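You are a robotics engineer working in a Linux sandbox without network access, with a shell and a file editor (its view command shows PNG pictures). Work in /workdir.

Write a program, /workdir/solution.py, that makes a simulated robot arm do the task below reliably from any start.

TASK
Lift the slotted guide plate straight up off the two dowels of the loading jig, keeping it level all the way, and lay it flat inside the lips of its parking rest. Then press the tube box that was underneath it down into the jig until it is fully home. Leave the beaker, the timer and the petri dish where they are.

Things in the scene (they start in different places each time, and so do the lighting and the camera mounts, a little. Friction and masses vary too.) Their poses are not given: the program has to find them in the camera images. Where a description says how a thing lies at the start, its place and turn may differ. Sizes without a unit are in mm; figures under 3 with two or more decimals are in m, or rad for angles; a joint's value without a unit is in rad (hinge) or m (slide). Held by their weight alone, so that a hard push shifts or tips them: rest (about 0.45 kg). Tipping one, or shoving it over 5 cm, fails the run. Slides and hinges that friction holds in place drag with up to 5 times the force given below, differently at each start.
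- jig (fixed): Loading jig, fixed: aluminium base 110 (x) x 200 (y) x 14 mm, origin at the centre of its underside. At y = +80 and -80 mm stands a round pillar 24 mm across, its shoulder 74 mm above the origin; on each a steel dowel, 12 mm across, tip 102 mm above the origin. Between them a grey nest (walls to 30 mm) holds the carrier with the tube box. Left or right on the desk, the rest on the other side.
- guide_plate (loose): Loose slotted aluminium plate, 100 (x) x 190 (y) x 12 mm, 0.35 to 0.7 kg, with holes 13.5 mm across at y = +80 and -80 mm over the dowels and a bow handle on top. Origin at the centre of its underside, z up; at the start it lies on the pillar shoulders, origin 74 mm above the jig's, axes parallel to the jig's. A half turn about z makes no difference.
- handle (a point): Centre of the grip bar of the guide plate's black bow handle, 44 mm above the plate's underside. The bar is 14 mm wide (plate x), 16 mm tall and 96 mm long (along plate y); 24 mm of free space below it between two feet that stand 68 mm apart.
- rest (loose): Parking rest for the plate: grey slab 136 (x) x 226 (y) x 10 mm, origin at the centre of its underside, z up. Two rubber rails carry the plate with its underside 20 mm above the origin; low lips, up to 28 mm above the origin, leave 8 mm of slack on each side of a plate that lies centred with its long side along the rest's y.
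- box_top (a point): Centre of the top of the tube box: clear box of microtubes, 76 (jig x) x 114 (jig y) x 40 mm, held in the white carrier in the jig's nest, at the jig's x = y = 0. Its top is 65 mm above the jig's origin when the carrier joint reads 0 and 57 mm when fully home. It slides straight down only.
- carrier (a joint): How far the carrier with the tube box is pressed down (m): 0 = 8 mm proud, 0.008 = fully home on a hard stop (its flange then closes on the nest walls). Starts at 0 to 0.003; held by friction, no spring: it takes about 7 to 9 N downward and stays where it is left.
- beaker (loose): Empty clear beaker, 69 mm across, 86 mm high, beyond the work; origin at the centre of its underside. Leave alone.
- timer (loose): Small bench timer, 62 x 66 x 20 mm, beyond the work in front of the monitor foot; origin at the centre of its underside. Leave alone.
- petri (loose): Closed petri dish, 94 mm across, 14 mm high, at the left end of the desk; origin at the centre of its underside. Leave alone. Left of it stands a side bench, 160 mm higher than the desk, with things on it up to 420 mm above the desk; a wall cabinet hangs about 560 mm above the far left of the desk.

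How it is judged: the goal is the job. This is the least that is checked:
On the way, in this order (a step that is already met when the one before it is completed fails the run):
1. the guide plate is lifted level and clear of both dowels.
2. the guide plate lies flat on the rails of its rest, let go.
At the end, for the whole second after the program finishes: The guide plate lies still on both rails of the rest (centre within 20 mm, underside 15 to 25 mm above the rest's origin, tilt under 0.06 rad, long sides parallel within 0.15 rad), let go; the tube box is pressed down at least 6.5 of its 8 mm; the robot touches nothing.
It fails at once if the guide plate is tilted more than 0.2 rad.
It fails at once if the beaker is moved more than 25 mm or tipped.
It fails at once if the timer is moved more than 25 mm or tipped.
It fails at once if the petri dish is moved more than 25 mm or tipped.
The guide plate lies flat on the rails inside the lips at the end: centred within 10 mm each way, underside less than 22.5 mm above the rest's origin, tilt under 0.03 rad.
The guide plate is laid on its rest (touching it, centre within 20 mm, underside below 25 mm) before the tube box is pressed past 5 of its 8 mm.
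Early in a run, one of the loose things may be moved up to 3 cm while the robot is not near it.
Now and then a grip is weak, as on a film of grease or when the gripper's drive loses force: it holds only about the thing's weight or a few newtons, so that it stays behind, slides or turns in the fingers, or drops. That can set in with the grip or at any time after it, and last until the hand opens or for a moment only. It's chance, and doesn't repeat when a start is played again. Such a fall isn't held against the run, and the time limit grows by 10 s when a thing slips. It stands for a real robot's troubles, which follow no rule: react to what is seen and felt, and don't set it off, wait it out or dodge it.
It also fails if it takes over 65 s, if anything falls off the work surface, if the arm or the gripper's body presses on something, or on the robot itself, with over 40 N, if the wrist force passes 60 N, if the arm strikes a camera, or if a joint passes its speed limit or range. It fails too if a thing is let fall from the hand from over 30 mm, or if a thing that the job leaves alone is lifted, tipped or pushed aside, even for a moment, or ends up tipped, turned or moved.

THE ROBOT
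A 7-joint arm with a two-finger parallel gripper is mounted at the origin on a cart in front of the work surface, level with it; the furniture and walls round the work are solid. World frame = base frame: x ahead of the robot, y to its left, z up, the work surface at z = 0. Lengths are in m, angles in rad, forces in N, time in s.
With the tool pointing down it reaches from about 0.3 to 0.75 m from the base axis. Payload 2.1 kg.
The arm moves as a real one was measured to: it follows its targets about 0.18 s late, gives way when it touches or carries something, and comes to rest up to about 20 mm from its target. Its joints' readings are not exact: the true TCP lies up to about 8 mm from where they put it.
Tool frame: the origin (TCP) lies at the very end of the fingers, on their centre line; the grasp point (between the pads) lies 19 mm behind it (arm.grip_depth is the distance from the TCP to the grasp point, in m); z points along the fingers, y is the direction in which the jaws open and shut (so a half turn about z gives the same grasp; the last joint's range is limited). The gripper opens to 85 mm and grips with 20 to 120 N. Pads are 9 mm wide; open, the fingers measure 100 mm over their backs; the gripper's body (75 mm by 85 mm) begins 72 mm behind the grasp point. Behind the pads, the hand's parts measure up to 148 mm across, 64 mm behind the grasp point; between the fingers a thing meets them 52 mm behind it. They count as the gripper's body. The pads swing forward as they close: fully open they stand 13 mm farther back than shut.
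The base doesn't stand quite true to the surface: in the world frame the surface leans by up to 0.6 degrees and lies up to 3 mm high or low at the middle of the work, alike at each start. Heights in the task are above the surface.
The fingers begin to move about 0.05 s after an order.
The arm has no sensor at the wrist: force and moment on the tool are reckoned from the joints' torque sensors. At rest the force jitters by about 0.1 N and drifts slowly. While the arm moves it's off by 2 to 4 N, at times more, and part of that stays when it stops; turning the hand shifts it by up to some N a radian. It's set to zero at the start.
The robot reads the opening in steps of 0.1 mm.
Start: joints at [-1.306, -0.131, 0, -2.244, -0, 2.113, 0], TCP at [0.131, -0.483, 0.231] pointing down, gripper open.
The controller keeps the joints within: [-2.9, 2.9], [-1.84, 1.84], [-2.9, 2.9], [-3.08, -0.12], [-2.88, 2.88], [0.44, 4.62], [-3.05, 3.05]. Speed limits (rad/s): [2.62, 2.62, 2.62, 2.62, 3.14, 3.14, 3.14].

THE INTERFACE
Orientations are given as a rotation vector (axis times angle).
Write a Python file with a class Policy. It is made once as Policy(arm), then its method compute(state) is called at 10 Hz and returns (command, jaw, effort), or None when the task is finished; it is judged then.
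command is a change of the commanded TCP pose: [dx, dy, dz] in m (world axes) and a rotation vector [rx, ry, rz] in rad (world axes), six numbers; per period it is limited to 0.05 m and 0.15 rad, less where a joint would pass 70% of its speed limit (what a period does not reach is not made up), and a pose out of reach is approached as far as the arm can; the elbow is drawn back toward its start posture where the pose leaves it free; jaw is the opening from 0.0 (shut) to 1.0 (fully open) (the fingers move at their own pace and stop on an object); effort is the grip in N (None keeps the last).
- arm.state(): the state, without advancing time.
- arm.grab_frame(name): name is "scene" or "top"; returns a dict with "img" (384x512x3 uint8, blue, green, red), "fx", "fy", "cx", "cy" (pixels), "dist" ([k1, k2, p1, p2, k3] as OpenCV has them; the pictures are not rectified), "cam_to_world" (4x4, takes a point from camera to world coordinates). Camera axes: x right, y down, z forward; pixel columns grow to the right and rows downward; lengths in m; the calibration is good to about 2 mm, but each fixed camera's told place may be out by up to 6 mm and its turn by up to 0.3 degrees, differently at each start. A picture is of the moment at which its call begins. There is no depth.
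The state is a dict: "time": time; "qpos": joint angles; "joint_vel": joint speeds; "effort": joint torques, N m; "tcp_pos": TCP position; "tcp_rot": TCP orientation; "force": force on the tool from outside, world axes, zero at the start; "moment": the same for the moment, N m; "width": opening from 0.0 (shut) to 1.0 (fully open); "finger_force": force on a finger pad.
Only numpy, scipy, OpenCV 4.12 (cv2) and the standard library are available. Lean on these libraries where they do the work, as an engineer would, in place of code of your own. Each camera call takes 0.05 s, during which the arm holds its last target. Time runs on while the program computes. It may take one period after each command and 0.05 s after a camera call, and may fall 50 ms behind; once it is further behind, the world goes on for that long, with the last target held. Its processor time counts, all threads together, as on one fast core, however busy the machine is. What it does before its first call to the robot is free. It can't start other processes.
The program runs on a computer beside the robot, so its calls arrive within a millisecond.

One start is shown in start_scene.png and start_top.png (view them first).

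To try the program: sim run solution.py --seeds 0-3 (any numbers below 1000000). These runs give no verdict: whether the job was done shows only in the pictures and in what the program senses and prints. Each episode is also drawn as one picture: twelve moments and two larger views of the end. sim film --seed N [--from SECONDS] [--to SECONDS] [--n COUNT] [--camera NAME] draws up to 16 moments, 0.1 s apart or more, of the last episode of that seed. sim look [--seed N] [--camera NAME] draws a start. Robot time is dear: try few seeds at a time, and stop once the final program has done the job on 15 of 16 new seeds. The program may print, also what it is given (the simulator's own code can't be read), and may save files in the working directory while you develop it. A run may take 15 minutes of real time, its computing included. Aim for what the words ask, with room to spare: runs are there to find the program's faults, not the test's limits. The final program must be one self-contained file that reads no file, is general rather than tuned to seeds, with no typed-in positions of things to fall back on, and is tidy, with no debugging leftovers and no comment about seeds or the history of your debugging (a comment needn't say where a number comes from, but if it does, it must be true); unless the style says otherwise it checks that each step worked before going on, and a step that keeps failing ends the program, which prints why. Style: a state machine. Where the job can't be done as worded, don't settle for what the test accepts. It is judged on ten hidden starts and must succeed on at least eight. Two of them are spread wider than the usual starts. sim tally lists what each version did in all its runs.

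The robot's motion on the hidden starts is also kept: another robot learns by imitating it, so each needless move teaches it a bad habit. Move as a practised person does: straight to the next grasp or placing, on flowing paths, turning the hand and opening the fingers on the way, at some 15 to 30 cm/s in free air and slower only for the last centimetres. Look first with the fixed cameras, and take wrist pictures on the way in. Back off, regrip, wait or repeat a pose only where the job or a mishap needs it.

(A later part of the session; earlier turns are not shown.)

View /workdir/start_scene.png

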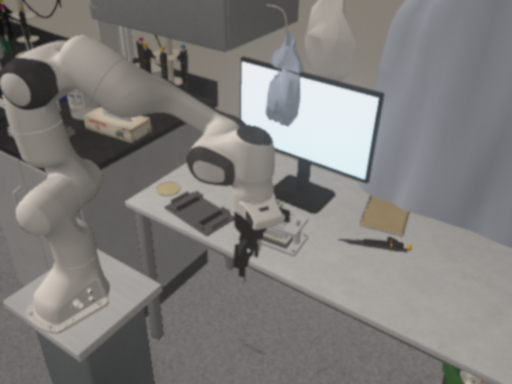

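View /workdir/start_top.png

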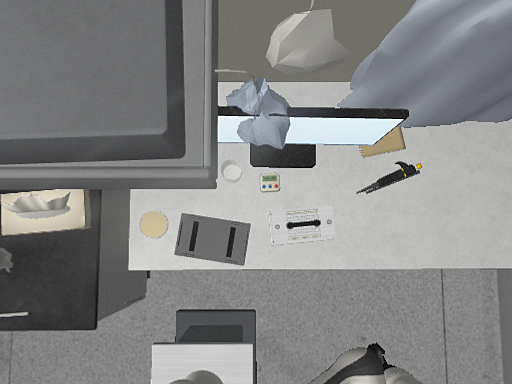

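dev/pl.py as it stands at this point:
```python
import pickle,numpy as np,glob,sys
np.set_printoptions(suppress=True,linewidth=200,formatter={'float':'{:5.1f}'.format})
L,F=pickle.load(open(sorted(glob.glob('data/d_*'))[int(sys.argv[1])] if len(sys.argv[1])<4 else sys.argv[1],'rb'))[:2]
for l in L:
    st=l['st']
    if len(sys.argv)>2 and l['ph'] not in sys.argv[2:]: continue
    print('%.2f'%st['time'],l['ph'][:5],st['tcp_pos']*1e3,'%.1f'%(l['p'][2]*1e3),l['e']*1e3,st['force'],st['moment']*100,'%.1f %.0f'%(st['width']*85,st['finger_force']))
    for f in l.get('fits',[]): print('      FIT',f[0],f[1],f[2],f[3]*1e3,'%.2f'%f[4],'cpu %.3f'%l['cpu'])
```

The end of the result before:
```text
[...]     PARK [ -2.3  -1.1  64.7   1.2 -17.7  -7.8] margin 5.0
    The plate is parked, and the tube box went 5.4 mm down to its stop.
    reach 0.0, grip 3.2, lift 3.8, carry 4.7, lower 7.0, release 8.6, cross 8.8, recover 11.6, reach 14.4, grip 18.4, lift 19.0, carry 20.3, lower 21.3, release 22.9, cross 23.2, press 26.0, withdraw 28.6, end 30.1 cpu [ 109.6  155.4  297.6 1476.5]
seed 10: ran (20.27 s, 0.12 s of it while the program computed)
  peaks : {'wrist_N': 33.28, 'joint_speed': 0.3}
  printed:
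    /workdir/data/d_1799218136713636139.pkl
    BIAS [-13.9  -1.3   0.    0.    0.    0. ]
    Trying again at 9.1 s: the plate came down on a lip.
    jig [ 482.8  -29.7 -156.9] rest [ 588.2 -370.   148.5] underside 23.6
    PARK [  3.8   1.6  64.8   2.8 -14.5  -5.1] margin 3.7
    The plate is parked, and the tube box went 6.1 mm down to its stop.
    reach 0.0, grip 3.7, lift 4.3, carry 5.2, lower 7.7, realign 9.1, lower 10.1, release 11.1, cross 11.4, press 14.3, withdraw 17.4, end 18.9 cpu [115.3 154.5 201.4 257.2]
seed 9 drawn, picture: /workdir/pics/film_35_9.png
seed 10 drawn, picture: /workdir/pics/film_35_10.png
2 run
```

View /workdir/pics/film_33_4.png

```bash
cd /workdir; python3 dev/pl.py data/d_1799218137050471506.pkl lower release | head -22;  python3 dev/pl.py data/d_1799218137050471506.pkl | grep FIT; python3 dev/pl.py data/d_1799218136713636139.pkl lower realign release | tail -36; python3 dev/pl.py data/d_1799218079371259393.pkl recover grip lift| tail -62
```

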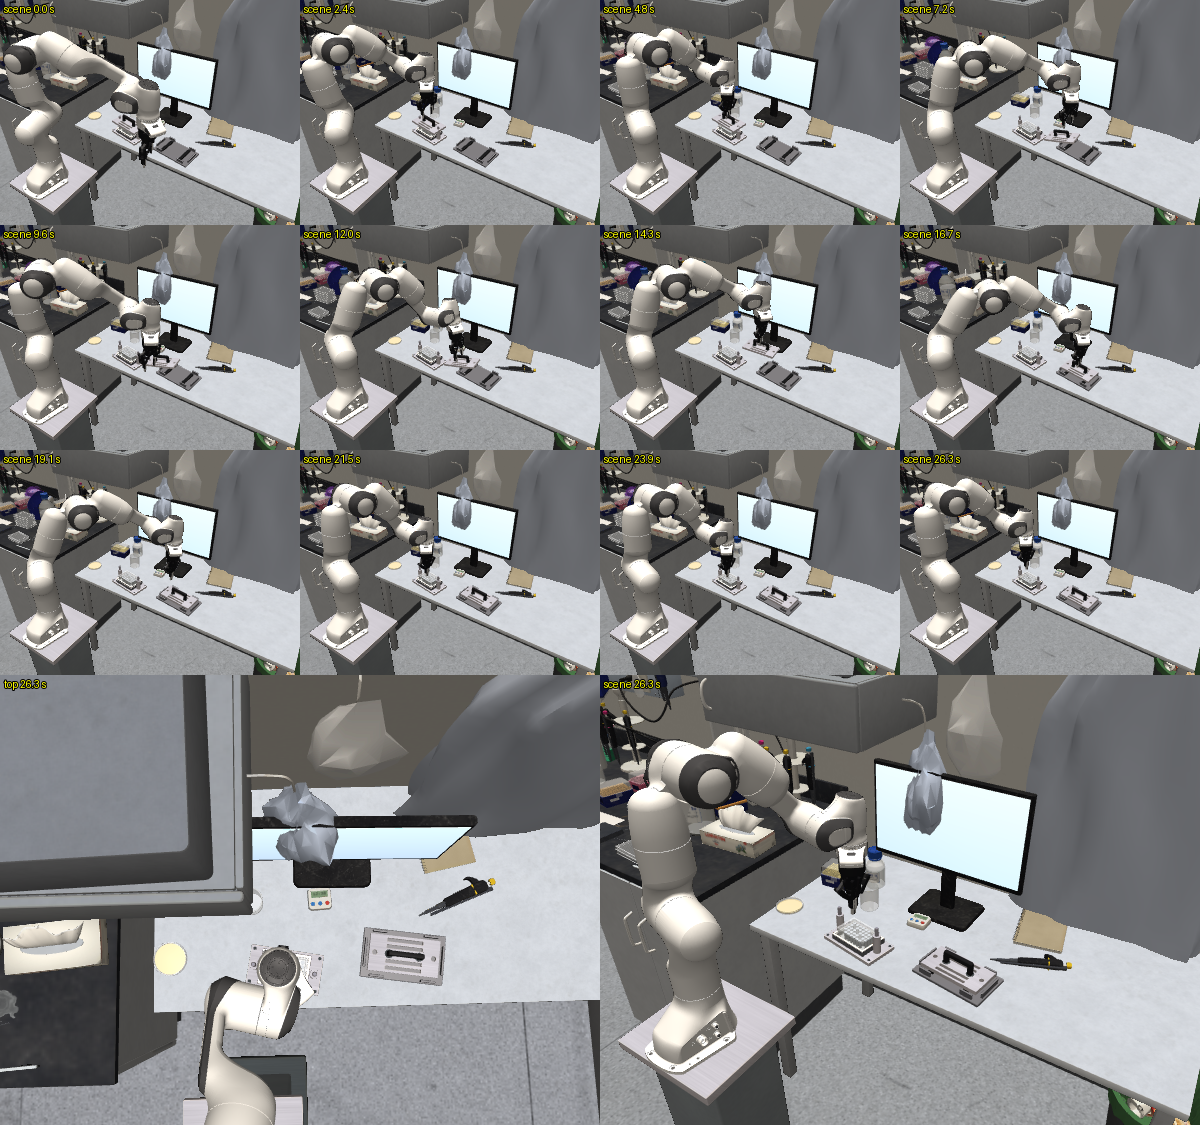

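```text
7.05 lower [504.4 -35.8 106.1] 96.9 [  4.0   3.4  -1.9  -0.4   1.5   1.9] [ -0.1  -0.4  -7.5] [  0.8  -0.1   0.2] 10.7 79
      FIT rest 1 (0.02, 0.02, 0, 0, 0, 0.2) [  1.3   0.6   0.0   0.0   0.0   0.3] 0.96 cpu 0.031
7.15 lower [505.5 -35.1  98.6] 92.1 [  3.0   2.6  -1.2  -1.1   1.0   0.9] [ -0.4  -1.1  -7.7] [ -0.7  -0.1  -1.9] 10.7 79
7.25 lower [506.7 -34.0  91.2] 86.1 [  2.2   0.9  -0.6  -2.5   1.5  -2.3] [ -0.7   0.7  -8.2] [ -3.6  -2.2  10.2] 10.7 79
7.35 lower [507.5 -34.0  84.1] 82.0 [  3.0  -1.3  -0.9  -3.3   0.9   0.6] [ -0.3  -0.9  -7.2] [ 16.2   0.7 -10.2] 10.7 79
7.45 lower [509.0 -36.5  78.0] 78.5 [  4.1  -2.3  -0.4  -2.6  -0.6   3.8] [ -0.4   0.4  -7.4] [  4.5  -0.2   0.7] 10.7 79
7.55 lower [511.2 -40.6  72.9] 75.6 [  4.0  -1.1  -0.8  -1.9  -1.5   5.9] [ -0.3   0.4  -7.4] [ -5.3  -3.3   5.0] 10.7 79
7.65 lower [513.4 -44.4  68.5] 72.9 [  2.8   1.3  -0.2  -2.2  -1.4   6.5] [ -0.0  -1.2  -8.0] [-13.3  -2.9  -1.6] 10.7 79
7.75 lower [515.0 -46.0  64.8] 70.6 [  1.3   2.8   0.6  -3.0  -1.0   5.9] [  0.3  -0.7  -7.2] [ -9.9  -5.4  -2.6] 10.7 79
7.85 lower [515.6 -45.2  61.7] 68.4 [  0.7   2.0   0.8  -3.5  -0.8   4.3] [ -0.2  -1.4  -8.0] [ -9.1  -1.7  -4.8] 10.7 79
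7.95 lower [515.8 -43.3  59.3] 65.8 [  0.5   0.1   0.5  -3.6  -1.2   0.6] [  0.2  -0.1  -7.4] [ -2.0  -2.2  -1.5] 10.7 79
8.05 lower [516.0 -41.8  57.5] 62.5 [  0.3  -1.4  -0.5  -3.4  -1.3  -2.5] [ -0.3  -1.5  -8.4] [ -0.7   1.4  -5.6] 10.7 79
8.15 lower [516.3 -41.5  55.8] 58.6 [ -0.1  -1.7  -1.6  -2.9  -0.7  -3.2] [ -1.1  -0.1  -7.3] [  1.8  -6.0   6.6] 10.7 79
8.25 lower [516.6 -42.5  53.7] 54.8 [ -0.4  -0.7  -2.3  -2.4   0.3  -1.6] [ -0.6  -0.1  -6.6] [  2.8  -7.6   4.1] 10.7 79
8.35 lower [517.4 -43.6  51.5] 50.8 [ -1.1   0.4  -3.0  -2.0   2.7   0.2] [ -2.3  -0.6  -5.1] [ -6.4  -5.0   9.1] 10.7 79
8.45 lower [518.3 -43.8  50.1] 46.7 [ -2.0   0.6  -4.3  -1.4   5.6   0.3] [ -1.3   0.1  -4.1] [-14.9   8.7  -1.6] 10.7 79
8.55 relea [518.5 -43.5  49.0] 50.4 [ -2.3   0.3   0.0  -0.6   6.2  -0.6] [ -5.6   0.1   1.7] [ -8.6 103.0   3.4] 10.7 80
8.65 relea [518.6 -43.6  49.0] 50.5 [ -2.3   0.4   0.0   0.4   6.3  -1.1] [ -4.8   0.6   2.9] [-23.3  75.5   6.5] 10.7 80
8.75 relea [518.4 -43.7  48.7] 50.7 [ -2.2   0.5   0.3   1.1   5.7  -1.4] [ -0.5  -0.2  -1.0] [ -6.4  -1.5   5.1] 16.8 0
21.27 lower [511.3 -28.1 117.3] 104.5 [  2.4  -2.5  -1.8  -4.3   1.4  -1.3] [ -1.0  -0.2  -7.3] [  4.2  -2.2   3.0] 10.5 80
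      FIT rest 1 (0.02, 0.02, 0, 0, 0, 0.2) [ -0.1  -0.3   0.0   0.0   0.0  -5.0] 0.96 cpu 0.017
21.38 lower [511.6 -29.5 109.5] 97.4 [  2.0  -1.2  -1.2  -3.8   1.2  -0.8] [  0.8  -0.4  -6.8] [  0.4   1.5  -7.7] 10.5 80
      FIT rest 1 (0.02, 0.02, 0, 0, 0, 0.2) [  0.9   0.3   0.0   0.0   0.0  -5.4] 0.94 cpu 0.155
      FIT jig 1 (0.02, 0.02, 0, 0, 0, 0.2) [ -1.3   5.9   0.0   0.0   0.0 -32.7] 0.60 cpu 0.155
      FIT jig 1 (0.02, 0.02, 0, 0, 0, 0.2) [ -0.2  -1.7   0.0   0.0   0.0 -11.6] 0.95 cpu 0.155
      FIT jig 1 (0.02, 0.02, 0, 0, 0, 0.2) [ -0.1   0.1   0.0   0.0   0.0   2.4] 0.52 cpu 0.155
      FIT rest 1 (0.02, 0.02, 0, 0, 0, 0.2) [ -2.3   0.1   0.0   0.0   0.0  -3.2] 0.96 cpu 0.155
      FIT rest 2 (0.02, 0.02, 0, 0, 0, 0.2) [  2.6   0.6   0.0   0.0   0.0   0.7] 0.95 cpu 0.098
      FIT rest 1 (0.002, 0.002, 0, 0, 0, 0.005) [  0.2  -0.0   0.0   0.0   0.0  -0.1] 0.94 cpu 0.021
      FIT rest 1 (0.02, 0.02, 0, 0, 0, 0.2) [ -0.3   0.4   0.0   0.0   0.0  -1.0] 0.96 cpu 0.021
      FIT jig 1 (0.02, 0.02, 0, 0, 0, 0.2) [  0.8  -1.3   0.0   0.0   0.0  -2.6] 0.91 cpu 0.066
      FIT plate 1 (0.0015, 0.002, 0, 0.02, 0, 0.01) [  1.4  -0.3   0.0  14.9   0.0  12.2] 0.97 cpu 0.042
      FIT plate 2 (0.005, 0.005, 0.0015, 0.02, 0, 0.01) [ -0.2  -0.7  -0.1 -11.8  -0.0 -14.7] 0.97 cpu 0.080
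      FIT rest 1 (0.02, 0.02, 0, 0, 0, 0.2) [  1.3   0.6   0.0   0.0   0.0   0.3] 0.96 cpu 0.031
      FIT plate 2 (0.02, 0.02, 0.02, 0.2, 0.2, 0.2) [  2.1 -10.8  -1.3 -38.1 -11.3  -5.3] 0.75 cpu 0.298
      FIT rest 2 (0.02, 0.02, 0, 0, 0, 0.2) [  0.9   1.3   0.0   0.0   0.0   4.1] 0.94 cpu 0.298
      FIT plate 2 (0.02, 0.02, 0.02, 0.2, 0.2, 0.2) [  0.3  -4.2   2.1  -8.1   5.3  -1.3] 0.91 cpu 0.298
      FIT plate 1 (0.02, 0.02, 0, 0, 0, 0.2) [  0.0  -0.1   0.0  -0.0  -0.0   0.5] 0.82 cpu 1.477
      FIT plate 1 (0.02, 0.02, 0, 0, 0, 0.2) [ -0.7   3.5   0.0   0.0   0.0 -36.1] 0.82 cpu 1.477
      FIT plate 1 (0.02, 0.02, 0, 0, 0, 0.2) [ -0.1  -0.4   0.0   0.0   0.0   0.5] 0.48 cpu 1.477
      FIT plate 2 (0.02, 0.02, 0.02, 0.2, 0.2, 0.2) [  0.3  -1.0   0.0   1.3   4.6   0.4] 0.91 cpu 1.477
      FIT plate 2 (0.02, 0.02, 0.02, 0.2, 0.2, 0.2) [ -4.0  -1.4   0.5   1.2 -189.8   0.5] 0.91 cpu 1.477
      FIT plate 2 (0.02, 0.02, 0.02, 0.2, 0.2, 0.2) [  4.2  -1.0  -0.5   1.7 199.9   0.8] 0.91 cpu 1.477
      FIT plate 2 (0.02, 0.02, 0.02, 0.2, 0.2, 0.2) [ -6.1  -0.1   8.2 -49.1 -156.2  -7.8] 0.81 cpu 1.477
      FIT rest 2 (0.02, 0.02, 0, 0, 0, 0.2) [  0.1  -0.1   0.0   0.0   0.0  -2.2] 0.94 cpu 1.477
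      FIT rest 2 (0.02, 0.02, 0, 0, 0, 0.2) [  0.4  -0.4   0.0   0.0   0.0  -0.7] 0.95 cpu 0.043
      FIT plate 1 (0.0015, 0.002, 0, 0.02, 0, 0.01) [ -0.4   2.2   0.0   3.7   0.0  -1.2] 0.96 cpu 0.058
      FIT plate 2 (0.005, 0.005, 0.0015, 0.02, 0, 0.01) [  4.2  -0.1  -2.0   8.8  -0.0   6.3] 0.98 cpu 0.110
      FIT rest 1 (0.02, 0.02, 0, 0, 0, 0.2) [ -0.1  -0.3   0.0   0.0   0.0  -5.0] 0.96 cpu 0.017
      FIT plate 2 (0.02, 0.02, 0.02, 0.2, 0.2, 0.2) [ -2.9  -1.6   1.5  -1.6 -16.6  -9.0] 0.98 cpu 0.090
7.83 lower [595.0 -369.5  94.5] 85.7 [ -2.5   0.6  -1.7  -1.9  -1.7   0.2] [ -0.7   0.5  -4.8] [-14.4 -16.0  -3.2] 10.7 79
7.92 lower [596.1 -370.1  89.8] 78.4 [ -3.0   1.2  -1.9   0.1   1.0  -0.7] [ -0.7   0.3  -3.3] [  2.8  12.1  -4.0] 10.7 79
8.03 lower [597.8 -370.0  82.6] 74.2 [ -2.1   1.3  -2.3   0.5   1.3  -2.3] [ -0.5  -0.3  -4.2] [ -3.1  -3.1   4.6] 10.7 80
8.12 lower [600.3 -368.3  73.9] 72.0 [ -0.3  -0.1   0.4  -2.5   0.1  -2.7] [ -0.9   0.8  -4.0] [  1.8   6.2  -4.8] 10.7 80
8.22 lower [603.4 -366.2  65.9] 71.2 [  0.4  -2.0   2.4  -5.3  -1.7  -3.2] [ -1.1   0.5  -5.3] [  3.4 -15.9   9.2] 10.7 80
8.32 lower [606.3 -365.0  60.2] 70.5 [ -0.5  -3.0   4.1  -5.8  -2.4  -3.6] [ -0.1   0.2  -3.8] [ 21.7   8.1   4.5] 10.7 80
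8.43 lower [608.0 -365.3  57.3] 68.9 [ -2.0  -2.7   4.0  -4.7  -1.6  -3.4] [ -0.2   0.9  -4.1] [ 10.7  -1.4  -2.6] 10.7 80
8.53 lower [608.1 -366.8  56.7] 65.8 [ -2.1  -1.2   1.8  -2.9  -0.6  -2.2] [ -1.0   0.3  -4.5] [  5.1  -9.3   6.4] 10.7 80
8.62 lower [607.7 -368.4  56.9] 61.5 [ -1.6   0.3  -1.1  -0.9  -0.1  -0.5] [ -0.9  -0.2  -3.4] [ 15.8   8.9   7.8] 10.7 80
8.72 lower [607.5 -369.2  56.8] 56.6 [ -1.5   1.1  -3.8   0.1   0.4   0.3] [ -1.0   0.1  -3.3] [  9.0   3.1   4.9] 10.7 80
8.82 lower [607.3 -369.1  55.3] 52.2 [ -1.3   1.0  -5.1   0.6   1.2   0.2] [ -1.2  -0.8  -3.5] [ 11.3 -20.5  19.2] 10.7 80
8.93 lower [607.3 -369.1  54.1] 67.2 [ -1.2   1.0   0.0   1.6   2.9   0.2] [ -2.7   0.1   3.4] [ 42.7  38.0  14.7] 10.7 80
9.07 reali [607.5 -369.2  54.1] 69.5 [ -1.4   1.2   0.0   2.1   3.8   0.2] [ -2.2   0.2   3.8] [ 58.0  34.8  16.9] 10.7 81
      FIT plate 2 (0.003, 0.005, 0.015, 0.15, 0, 0.01) [  5.5  -1.3   5.8   9.6   0.0 -12.7] 0.95 cpu 0.201
      FIT plate 2 (0.005, 0.005, 0.0015, 0.02, 0, 0.01) [  8.3   2.5   2.6   4.5  -0.0   5.1] 0.96 cpu 0.201
9.28 reali [607.6 -369.3  54.5] 72.2 [ -1.6   1.2  -0.4   2.4   4.3   0.2] [ -0.6  -0.5  -2.8] [ 39.9 -18.1  20.4] 10.7 80
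9.38 reali [607.7 -369.3  54.7] 75.7 [ -1.6   1.3  -0.4   2.5   4.5   0.2] [ -0.5  -0.4  -3.7] [ 35.1 -15.6  18.5] 10.7 80
9.47 reali [607.3 -369.1  55.2] 78.7 [ -1.2   1.0  -0.2   1.7   3.2   0.2] [ -0.1  -0.1  -4.8] [  3.6 -29.6   5.2] 10.7 80
9.57 reali [606.1 -368.3  56.2] 80.0 [ -0.0   0.3   1.5  -0.6  -0.7   0.4] [ -0.4   0.2  -5.9] [ -8.0 -18.5   0.7] 10.7 79
9.68 reali [605.4 -368.0  58.0] 81.0 [  0.5  -0.1   3.8  -1.8  -2.5   0.5] [ -1.1   0.7  -5.1] [  2.8  -0.0  -1.9] 10.7 79
9.78 reali [606.3 -368.5  60.8] 80.5 [ -1.1   0.3   4.0  -0.7   0.6   0.9] [ -0.7  -0.0  -4.0] [  9.6   2.5   4.8] 10.7 79
9.88 reali [606.1 -368.9  63.3] 79.3 [ -3.5   0.0   2.0  -1.4   2.2   1.7] [ -1.3   0.4  -4.1] [  8.9 -22.5  16.2] 10.7 80
9.97 reali [603.5 -370.0  64.7] 78.2 [ -5.0   0.0  -0.2  -1.6   1.8   1.5] [  0.6   0.5  -3.5] [ 10.4   5.2  -9.0] 10.7 80
10.07 lower [599.3 -371.3  64.6] 75.0 [ -4.5   0.4  -0.8  -1.8   0.5   1.8] [ -0.9   1.0  -4.1] [  0.4  -5.4  -6.1] 10.7 79
10.18 lower [595.2 -372.1  63.5] 72.6 [ -2.3   0.7   0.0  -2.4  -0.8   2.2] [ -0.3  -0.2  -4.9] [  2.2  -2.6   0.8] 10.7 79
10.28 lower [592.7 -372.0  61.6] 70.2 [ -0.1   0.5   1.3  -2.9  -1.1   2.4] [ -0.2   0.6  -3.9] [  4.3  12.3 -12.3] 10.7 79
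10.38 lower [591.7 -371.4  59.3] 67.6 [  0.9  -0.0   0.8  -2.9  -0.8   2.3] [ -0.6   1.0  -4.4] [  2.9  -2.2  -9.1] 10.7 79
10.47 lower [591.0 -371.0  57.7] 63.8 [  1.6  -0.5  -0.3  -2.8  -0.5   2.2] [ -0.9   0.6  -5.2] [  0.4 -15.5   0.3] 10.7 79
10.57 lower [590.6 -370.7  56.6] 59.0 [  2.0  -0.7  -2.0  -2.7  -0.2   2.1] [ -0.4   0.4  -5.2] [  0.6 -14.8  -0.6] 10.7 79
10.68 lower [590.4 -370.6  55.6] 53.6 [  2.2  -0.9  -3.9  -2.6  -0.1   2.1] [ -0.9   0.4  -4.5] [  6.5 -11.1   5.1] 10.7 79
10.78 lower [590.6 -370.7  53.4] 48.7 [  2.0  -0.8  -4.5  -2.3   0.4   2.0] [  0.2   0.3  -2.7] [ 23.7  22.7  -6.3] 10.7 79
10.88 lower [590.8 -370.8  49.1] 46.0 [  1.8  -0.7  -3.0  -2.2   0.5   1.8] [ -0.8  -0.4  -2.5] [ 19.0  -4.5  14.9] 10.7 80
10.97 lower [592.0 -371.4  47.2] 42.4 [  0.6  -0.1  -3.8  -0.5   2.9   1.4] [ -2.7   0.7   1.6] [ 57.1  95.9  13.9] 10.7 80
11.07 relea [592.1 -371.4  47.0] 44.6 [  0.5  -0.0   0.0  -0.5   2.9   1.3] [ -4.2   1.9   4.4] [ 79.0 112.6  14.3] 10.7 81
11.18 relea [592.1 -371.4  47.0] 44.7 [  0.5  -0.0   0.0  -0.5   2.9   1.3] [ -4.2   2.1   5.9] [ 82.8 122.8  13.0] 10.7 81
11.28 relea [592.0 -371.4  46.5] 44.7 [  0.6  -0.1   0.6  -0.9   2.3   1.3] [ -2.0   0.5   1.5] [ 21.0  11.9  11.8] 16.6 0
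3.10 grip [526.7 -478.3  99.2] 106.1 [ -0.4   2.2   1.1   1.9  -3.7  -2.3] [  2.1   0.1  -0.3] [ -6.9 -58.8 -22.4] 59.5 0
3.25 grip [527.0 -478.2  99.1] 105.5 [ -0.8   2.1   1.2   1.8  -2.9  -0.2] [  2.0  -0.7  -0.2] [-26.7 -62.4 -34.6] 53.5 0
      FIT rest 2 (0.02, 0.02, 0, 0, 0, 0.2) [ -1.6  -0.0   0.0   0.0   0.0  -0.2] 0.92 cpu 0.111
3.40 grip [526.9 -478.5  99.3] 105.5 [ -0.6   2.3   1.0   1.7  -2.5   2.1] [  1.8  -1.0  -0.3] [-34.1 -49.5 -34.4] 31.2 0
      FIT rest 1 (0.002, 0.002, 0, 0, 0, 0.005) [  1.5   0.0   0.0   0.0   0.0   0.1] 0.94 cpu 0.058
      FIT rest 1 (0.02, 0.02, 0, 0, 0, 0.2) [ -4.1  -1.1   0.0   0.0   0.0   2.5] 0.94 cpu 0.058
3.50 grip [526.6 -478.9  99.4] 105.5 [ -0.3   2.7   0.9   2.5  -3.1   2.9] [  2.2  -0.9  -1.3] [-39.0 -42.3 -35.3] 16.3 0
      FIT jig 1 (0.02, 0.02, 0, 0, 0, 0.2) [  0.2   0.2   0.0   0.0   0.0   8.6] 0.91 cpu 0.041
3.60 grip [527.1 -479.0  99.7] 105.5 [  0.3   2.7   0.6   3.9  -1.9   3.5] [  1.9  -0.8   0.1] [-30.6 -52.4 -23.4] 10.8 79
3.70 lift [527.1 -479.0  99.7] 109.5 [  0.3   2.8   0.6   4.6  -2.5   3.9] [  2.1  -1.1   0.1] [-36.9 -53.6 -26.1] 10.8 79
3.80 lift [527.1 -479.0  99.7] 115.1 [  0.3   2.7   0.6   5.0  -2.8   4.0] [  1.9  -1.7  -0.5] [-57.5 -48.8 -31.5] 10.8 79
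3.90 lift [527.1 -479.0  99.8] 122.6 [  0.2   2.7   0.5   4.9  -2.6   3.7] [  1.5  -1.8  -2.6] [-57.5 -42.8 -28.1] 10.8 79
4.00 lift [527.2 -479.0  99.9] 132.6 [  0.1   2.7   0.8   4.1  -1.8   3.4] [  1.4  -1.7  -4.7] [-57.9 -36.9 -34.6] 10.8 79
4.10 lift [527.2 -478.5 100.1] 141.7 [  0.1   2.2   2.5   2.4  -1.6   2.9] [  2.4  -2.0  -6.6] [-64.7 -81.9 -28.7] 10.8 79
4.20 lift [527.3 -478.6 102.4] 151.7 [  0.0   2.3   4.4   1.8  -2.7   2.3] [  1.5  -1.7  -7.7] [-58.7 -42.7 -30.6] 10.8 79
4.30 lift [527.7 -478.7 108.6] 160.5 [ -0.3   2.4   4.6  -0.2  -4.8   3.2] [  1.0  -0.9  -7.1] [-31.2 -30.9 -20.0] 10.8 78
4.40 lift [527.7 -478.8 118.1] 166.8 [ -0.4   2.5   3.4  -0.7  -6.3   3.6] [  2.8  -1.2  -5.7] [-30.0 -98.4 -41.9] 10.8 78
4.50 lift [527.9 -478.7 129.1] 170.3 [ -0.5   2.4   1.3  -0.2  -5.3   3.7] [  2.3  -0.6  -6.1] [-17.3 -73.5 -31.9] 10.8 78
6.15 recov [513.2 -228.3 157.2] 156.6 [ -3.3  -1.0  -4.9   2.0   2.0  -0.5] [  2.2  -0.9   0.5] [-24.4 -76.9 -34.2] 31.6 0
6.25 recov [513.0 -201.9 163.0] 153.6 [ -5.0  -0.5 -10.7   6.5   7.9  -1.7] [  2.2   0.6   0.0] [ -9.7 -44.4 -21.3] 40.0 0
6.35 recov [509.2 -181.2 163.6] 154.6 [ -2.7   1.2 -11.3   8.5   6.9 -11.7] [  3.1   1.5   1.2] [ -3.5 -90.3 -39.7] 54.9 0
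6.45 recov [502.9 -174.1 158.1] 160.2 [  3.4  -5.9  -5.7   6.4   1.7 -16.2] [  2.5   1.2   0.3] [ 17.8 -93.9 -20.9] 59.5 0
6.55 recov [497.0 -174.8 152.4] 165.1 [  8.8  -5.3   0.6  -0.0  -5.6  -6.4] [  1.4  -0.4  -0.4] [-16.6 -62.5 -28.9] 59.5 0
6.65 recov [493.9 -178.2 150.9] 167.7 [  9.1  -1.8   4.2  -3.7  -8.0   4.3] [  3.2  -1.7  -0.1] [-47.3 -112.2 -56.5] 59.5 0
6.75 recov [492.6 -181.5 152.7] 168.6 [  4.0   1.5   5.2  -3.8  -4.7   7.6] [  3.9  -0.8   0.3] [-13.4 -121.0 -35.5] 59.5 0
6.85 recov [487.6 -182.8 156.1] 167.9 [ -1.9   2.8   3.6  -2.8  -1.3   5.4] [  3.7  -0.3  -0.8] [-18.8 -73.5 -24.2] 59.5 0
6.95 recov [475.0 -182.6 159.1] 166.7 [ -5.0   2.6   0.9  -2.9  -1.6   2.1] [  4.7   0.9   0.3] [ 21.3 -123.8 -16.7] 59.5 0
7.05 recov [454.5 -182.2 160.9] 165.6 [ -4.5   2.2  -0.9  -3.9  -5.3   0.4] [  3.2  -0.1   0.3] [ -0.6 -90.7 -21.8] 59.5 0
7.15 recov [428.9 -182.7 161.7] 165.1 [ -2.0   2.7  -1.7  -4.4  -8.6   0.8] [  2.2  -0.9  -0.3] [-38.9 -55.6 -35.9] 59.5 0
7.25 recov [401.6 -183.7 161.7] 165.0 [  0.6   3.6  -1.7  -3.9  -9.4   2.4] [  2.0  -1.2   0.1] [-34.7 -67.8 -36.7] 59.5 0
7.35 recov [375.6 -183.8 161.4] 165.0 [  2.3   3.8  -1.4  -3.8  -7.6   4.1] [  2.0  -0.3  -0.8] [-19.7 -58.1 -24.7] 59.5 0
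7.45 recov [353.0 -182.4 161.3] 165.4 [  2.6   2.4  -1.3  -4.7  -3.8   5.2] [  0.7  -1.1  -0.3] [-33.8 -39.0 -30.1] 59.5 0
7.55 recov [335.4 -180.4 161.4] 165.8 [  1.6   0.4  -1.4  -4.4   2.5   5.2] [  1.9  -0.4  -0.4] [-19.1 -72.3 -31.2] 59.5 0
7.65 recov [322.3 -179.1 161.5] 165.8 [  0.6  -0.9  -1.5  -1.4   8.5   3.8] [  2.0  -0.6  -0.1] [-26.1 -73.2 -37.1] 59.5 0
7.75 recov [312.7 -178.8 161.5] 164.9 [  0.8  -1.2  -1.5   2.7  10.2   2.3] [  1.6  -0.4   0.3] [-15.3 -65.6 -28.5] 59.5 0
7.85 recov [306.2 -178.3 161.5] 163.2 [  2.3  -1.7  -1.5   2.7   7.7   1.8] [  1.7  -1.4  -1.1] [-57.4 -46.4 -49.3] 59.5 0
7.95 recov [303.7 -178.3 161.5] 163.5 [  3.0  -1.7  -1.5   1.1   5.7   2.0] [  1.8  -0.2   0.5] [ -2.7 -58.4 -16.2] 59.5 0
11.84 grip [509.5 -226.7  43.6] 49.1 [ -1.1   1.6   0.8   2.3  -3.8  -0.2] [  2.0  -1.1   0.7] [-48.5 -81.1 -43.5] 59.5 0
11.99 grip [509.5 -226.4  43.5] 48.7 [ -1.1   1.4   1.0   2.2  -3.8  -0.5] [  2.2  -1.0   0.8] [-40.6 -97.7 -46.6] 53.5 0
      FIT rest 2 (0.02, 0.02, 0, 0, 0, 0.2) [ -0.2   0.0   0.0   0.0   0.0   0.6] 0.92 cpu 0.054
12.14 grip [509.3 -226.2  43.3] 48.7 [ -0.9   1.1   1.2   2.1  -4.0  -0.7] [  2.4  -1.3   0.4] [-59.3 -97.4 -56.4] 31.2 0
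12.24 grip [509.4 -226.2  43.2] 48.7 [ -0.9   1.1   1.2   2.1  -3.8  -0.7] [  5.5  -3.1  -0.3] [-117.9 -199.7 -73.2] 16.3 2
12.34 grip [510.2 -226.5  43.6] 48.5 [  0.2   1.2   0.6   3.3  -0.8   0.0] [  0.9  -2.9   0.5] [-105.0 -45.0 -50.0] 10.6 80
12.44 lift [510.2 -226.5  43.6] 52.7 [  0.2   1.2   0.6   3.3  -0.8   0.0] [  1.1  -2.8   0.5] [-110.6 -47.2 -52.5] 10.6 80
12.54 lift [510.2 -226.5  43.6] 56.8 [  0.2   1.2   0.6   3.3  -0.8   0.0] [  1.1  -2.8   0.4] [-107.8 -46.8 -51.3] 10.6 80
12.64 lift [510.2 -226.5  43.7] 62.5 [  0.2   1.2   0.6   3.3  -0.7   0.0] [  1.0  -2.9  -0.9] [-116.7 -54.2 -54.7] 10.6 80
12.74 lift [510.3 -226.6  43.9] 70.6 [  0.1   1.2   0.8   2.9  -0.7   0.0] [  0.9  -2.5  -3.2] [-118.0 -55.7 -49.6] 10.6 80
12.84 lift [510.5 -226.6  44.2] 79.6 [ -0.0   1.3   1.9   1.2  -1.2   0.0] [  0.9  -2.0  -5.7] [-104.9 -73.0 -47.0] 10.6 79
12.94 lift [511.4 -226.7  45.9] 91.3 [ -0.9   1.4   3.7  -1.6  -1.2  -1.1] [  2.6  -1.8  -6.7] [-95.9 -122.2 -66.6] 10.6 79
13.04 lift [513.5 -227.4  50.8] 104.4 [ -3.0   2.1   4.6  -1.5  -0.1  -3.2] [  2.3  -1.8  -7.1] [-102.0 -99.5 -58.2] 10.6 79
13.14 lift [515.9 -228.0  59.5] 117.8 [ -5.4   2.7   4.4   0.5   1.8  -3.9] [  2.8  -2.0  -7.0] [-100.1 -99.3 -58.6] 10.6 79
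13.24 lift [517.7 -228.1  71.4] 130.8 [ -7.2   2.8   3.3   2.7   4.6  -3.7] [  3.0  -1.8  -6.6] [-89.7 -111.5 -62.4] 10.6 79
13.34 lift [518.4 -227.7  85.3] 142.9 [ -8.0   2.3   1.9   3.9   7.5  -3.3] [  2.8  -2.1  -6.2] [-92.5 -100.9 -63.1] 10.6 79
13.44 lift [517.2 -226.6 100.0] 152.9 [ -6.8   1.3   0.6   2.0   6.9  -3.3] [  2.5  -1.2  -6.2] [-61.4 -84.4 -44.1] 10.6 79
13.54 lift [514.3 -225.1 114.2] 160.1 [ -3.8  -0.3  -0.4  -3.2   1.1  -3.6] [  2.2  -1.0  -6.4] [-63.2 -73.6 -45.8] 10.6 79
13.64 lift [511.0 -223.9 127.0] 164.9 [ -0.6  -1.5  -1.2  -8.3  -6.0  -3.8] [  2.4  -0.9  -5.8] [-46.0 -86.7 -46.3] 10.6 79
13.74 lift [509.4 -223.7 137.4] 167.4 [  1.1  -1.7  -1.6  -9.3  -8.1  -3.2] [  2.2  -1.3  -6.1] [-61.4 -73.4 -51.3] 10.6 79
      FIT plate 1 (0.0015, 0.002, 0, 0.02, 0, 0.01) [ -5.0  -2.3   0.0   5.6   0.0  -5.1] 0.86 cpu 0.185
      FIT plate 1 (0.003, 0.005, 0.015, 0.15, 0, 0.01) [ -0.9   1.4  -1.3   9.4   0.0  -5.6] 0.90 cpu 0.185
      FIT plate 1 (0.003, 0.005, 0.015, 0.15, 0, 0.01) [ -1.2   1.1  10.0  10.1   0.0  -4.6] 0.90 cpu 0.185
```

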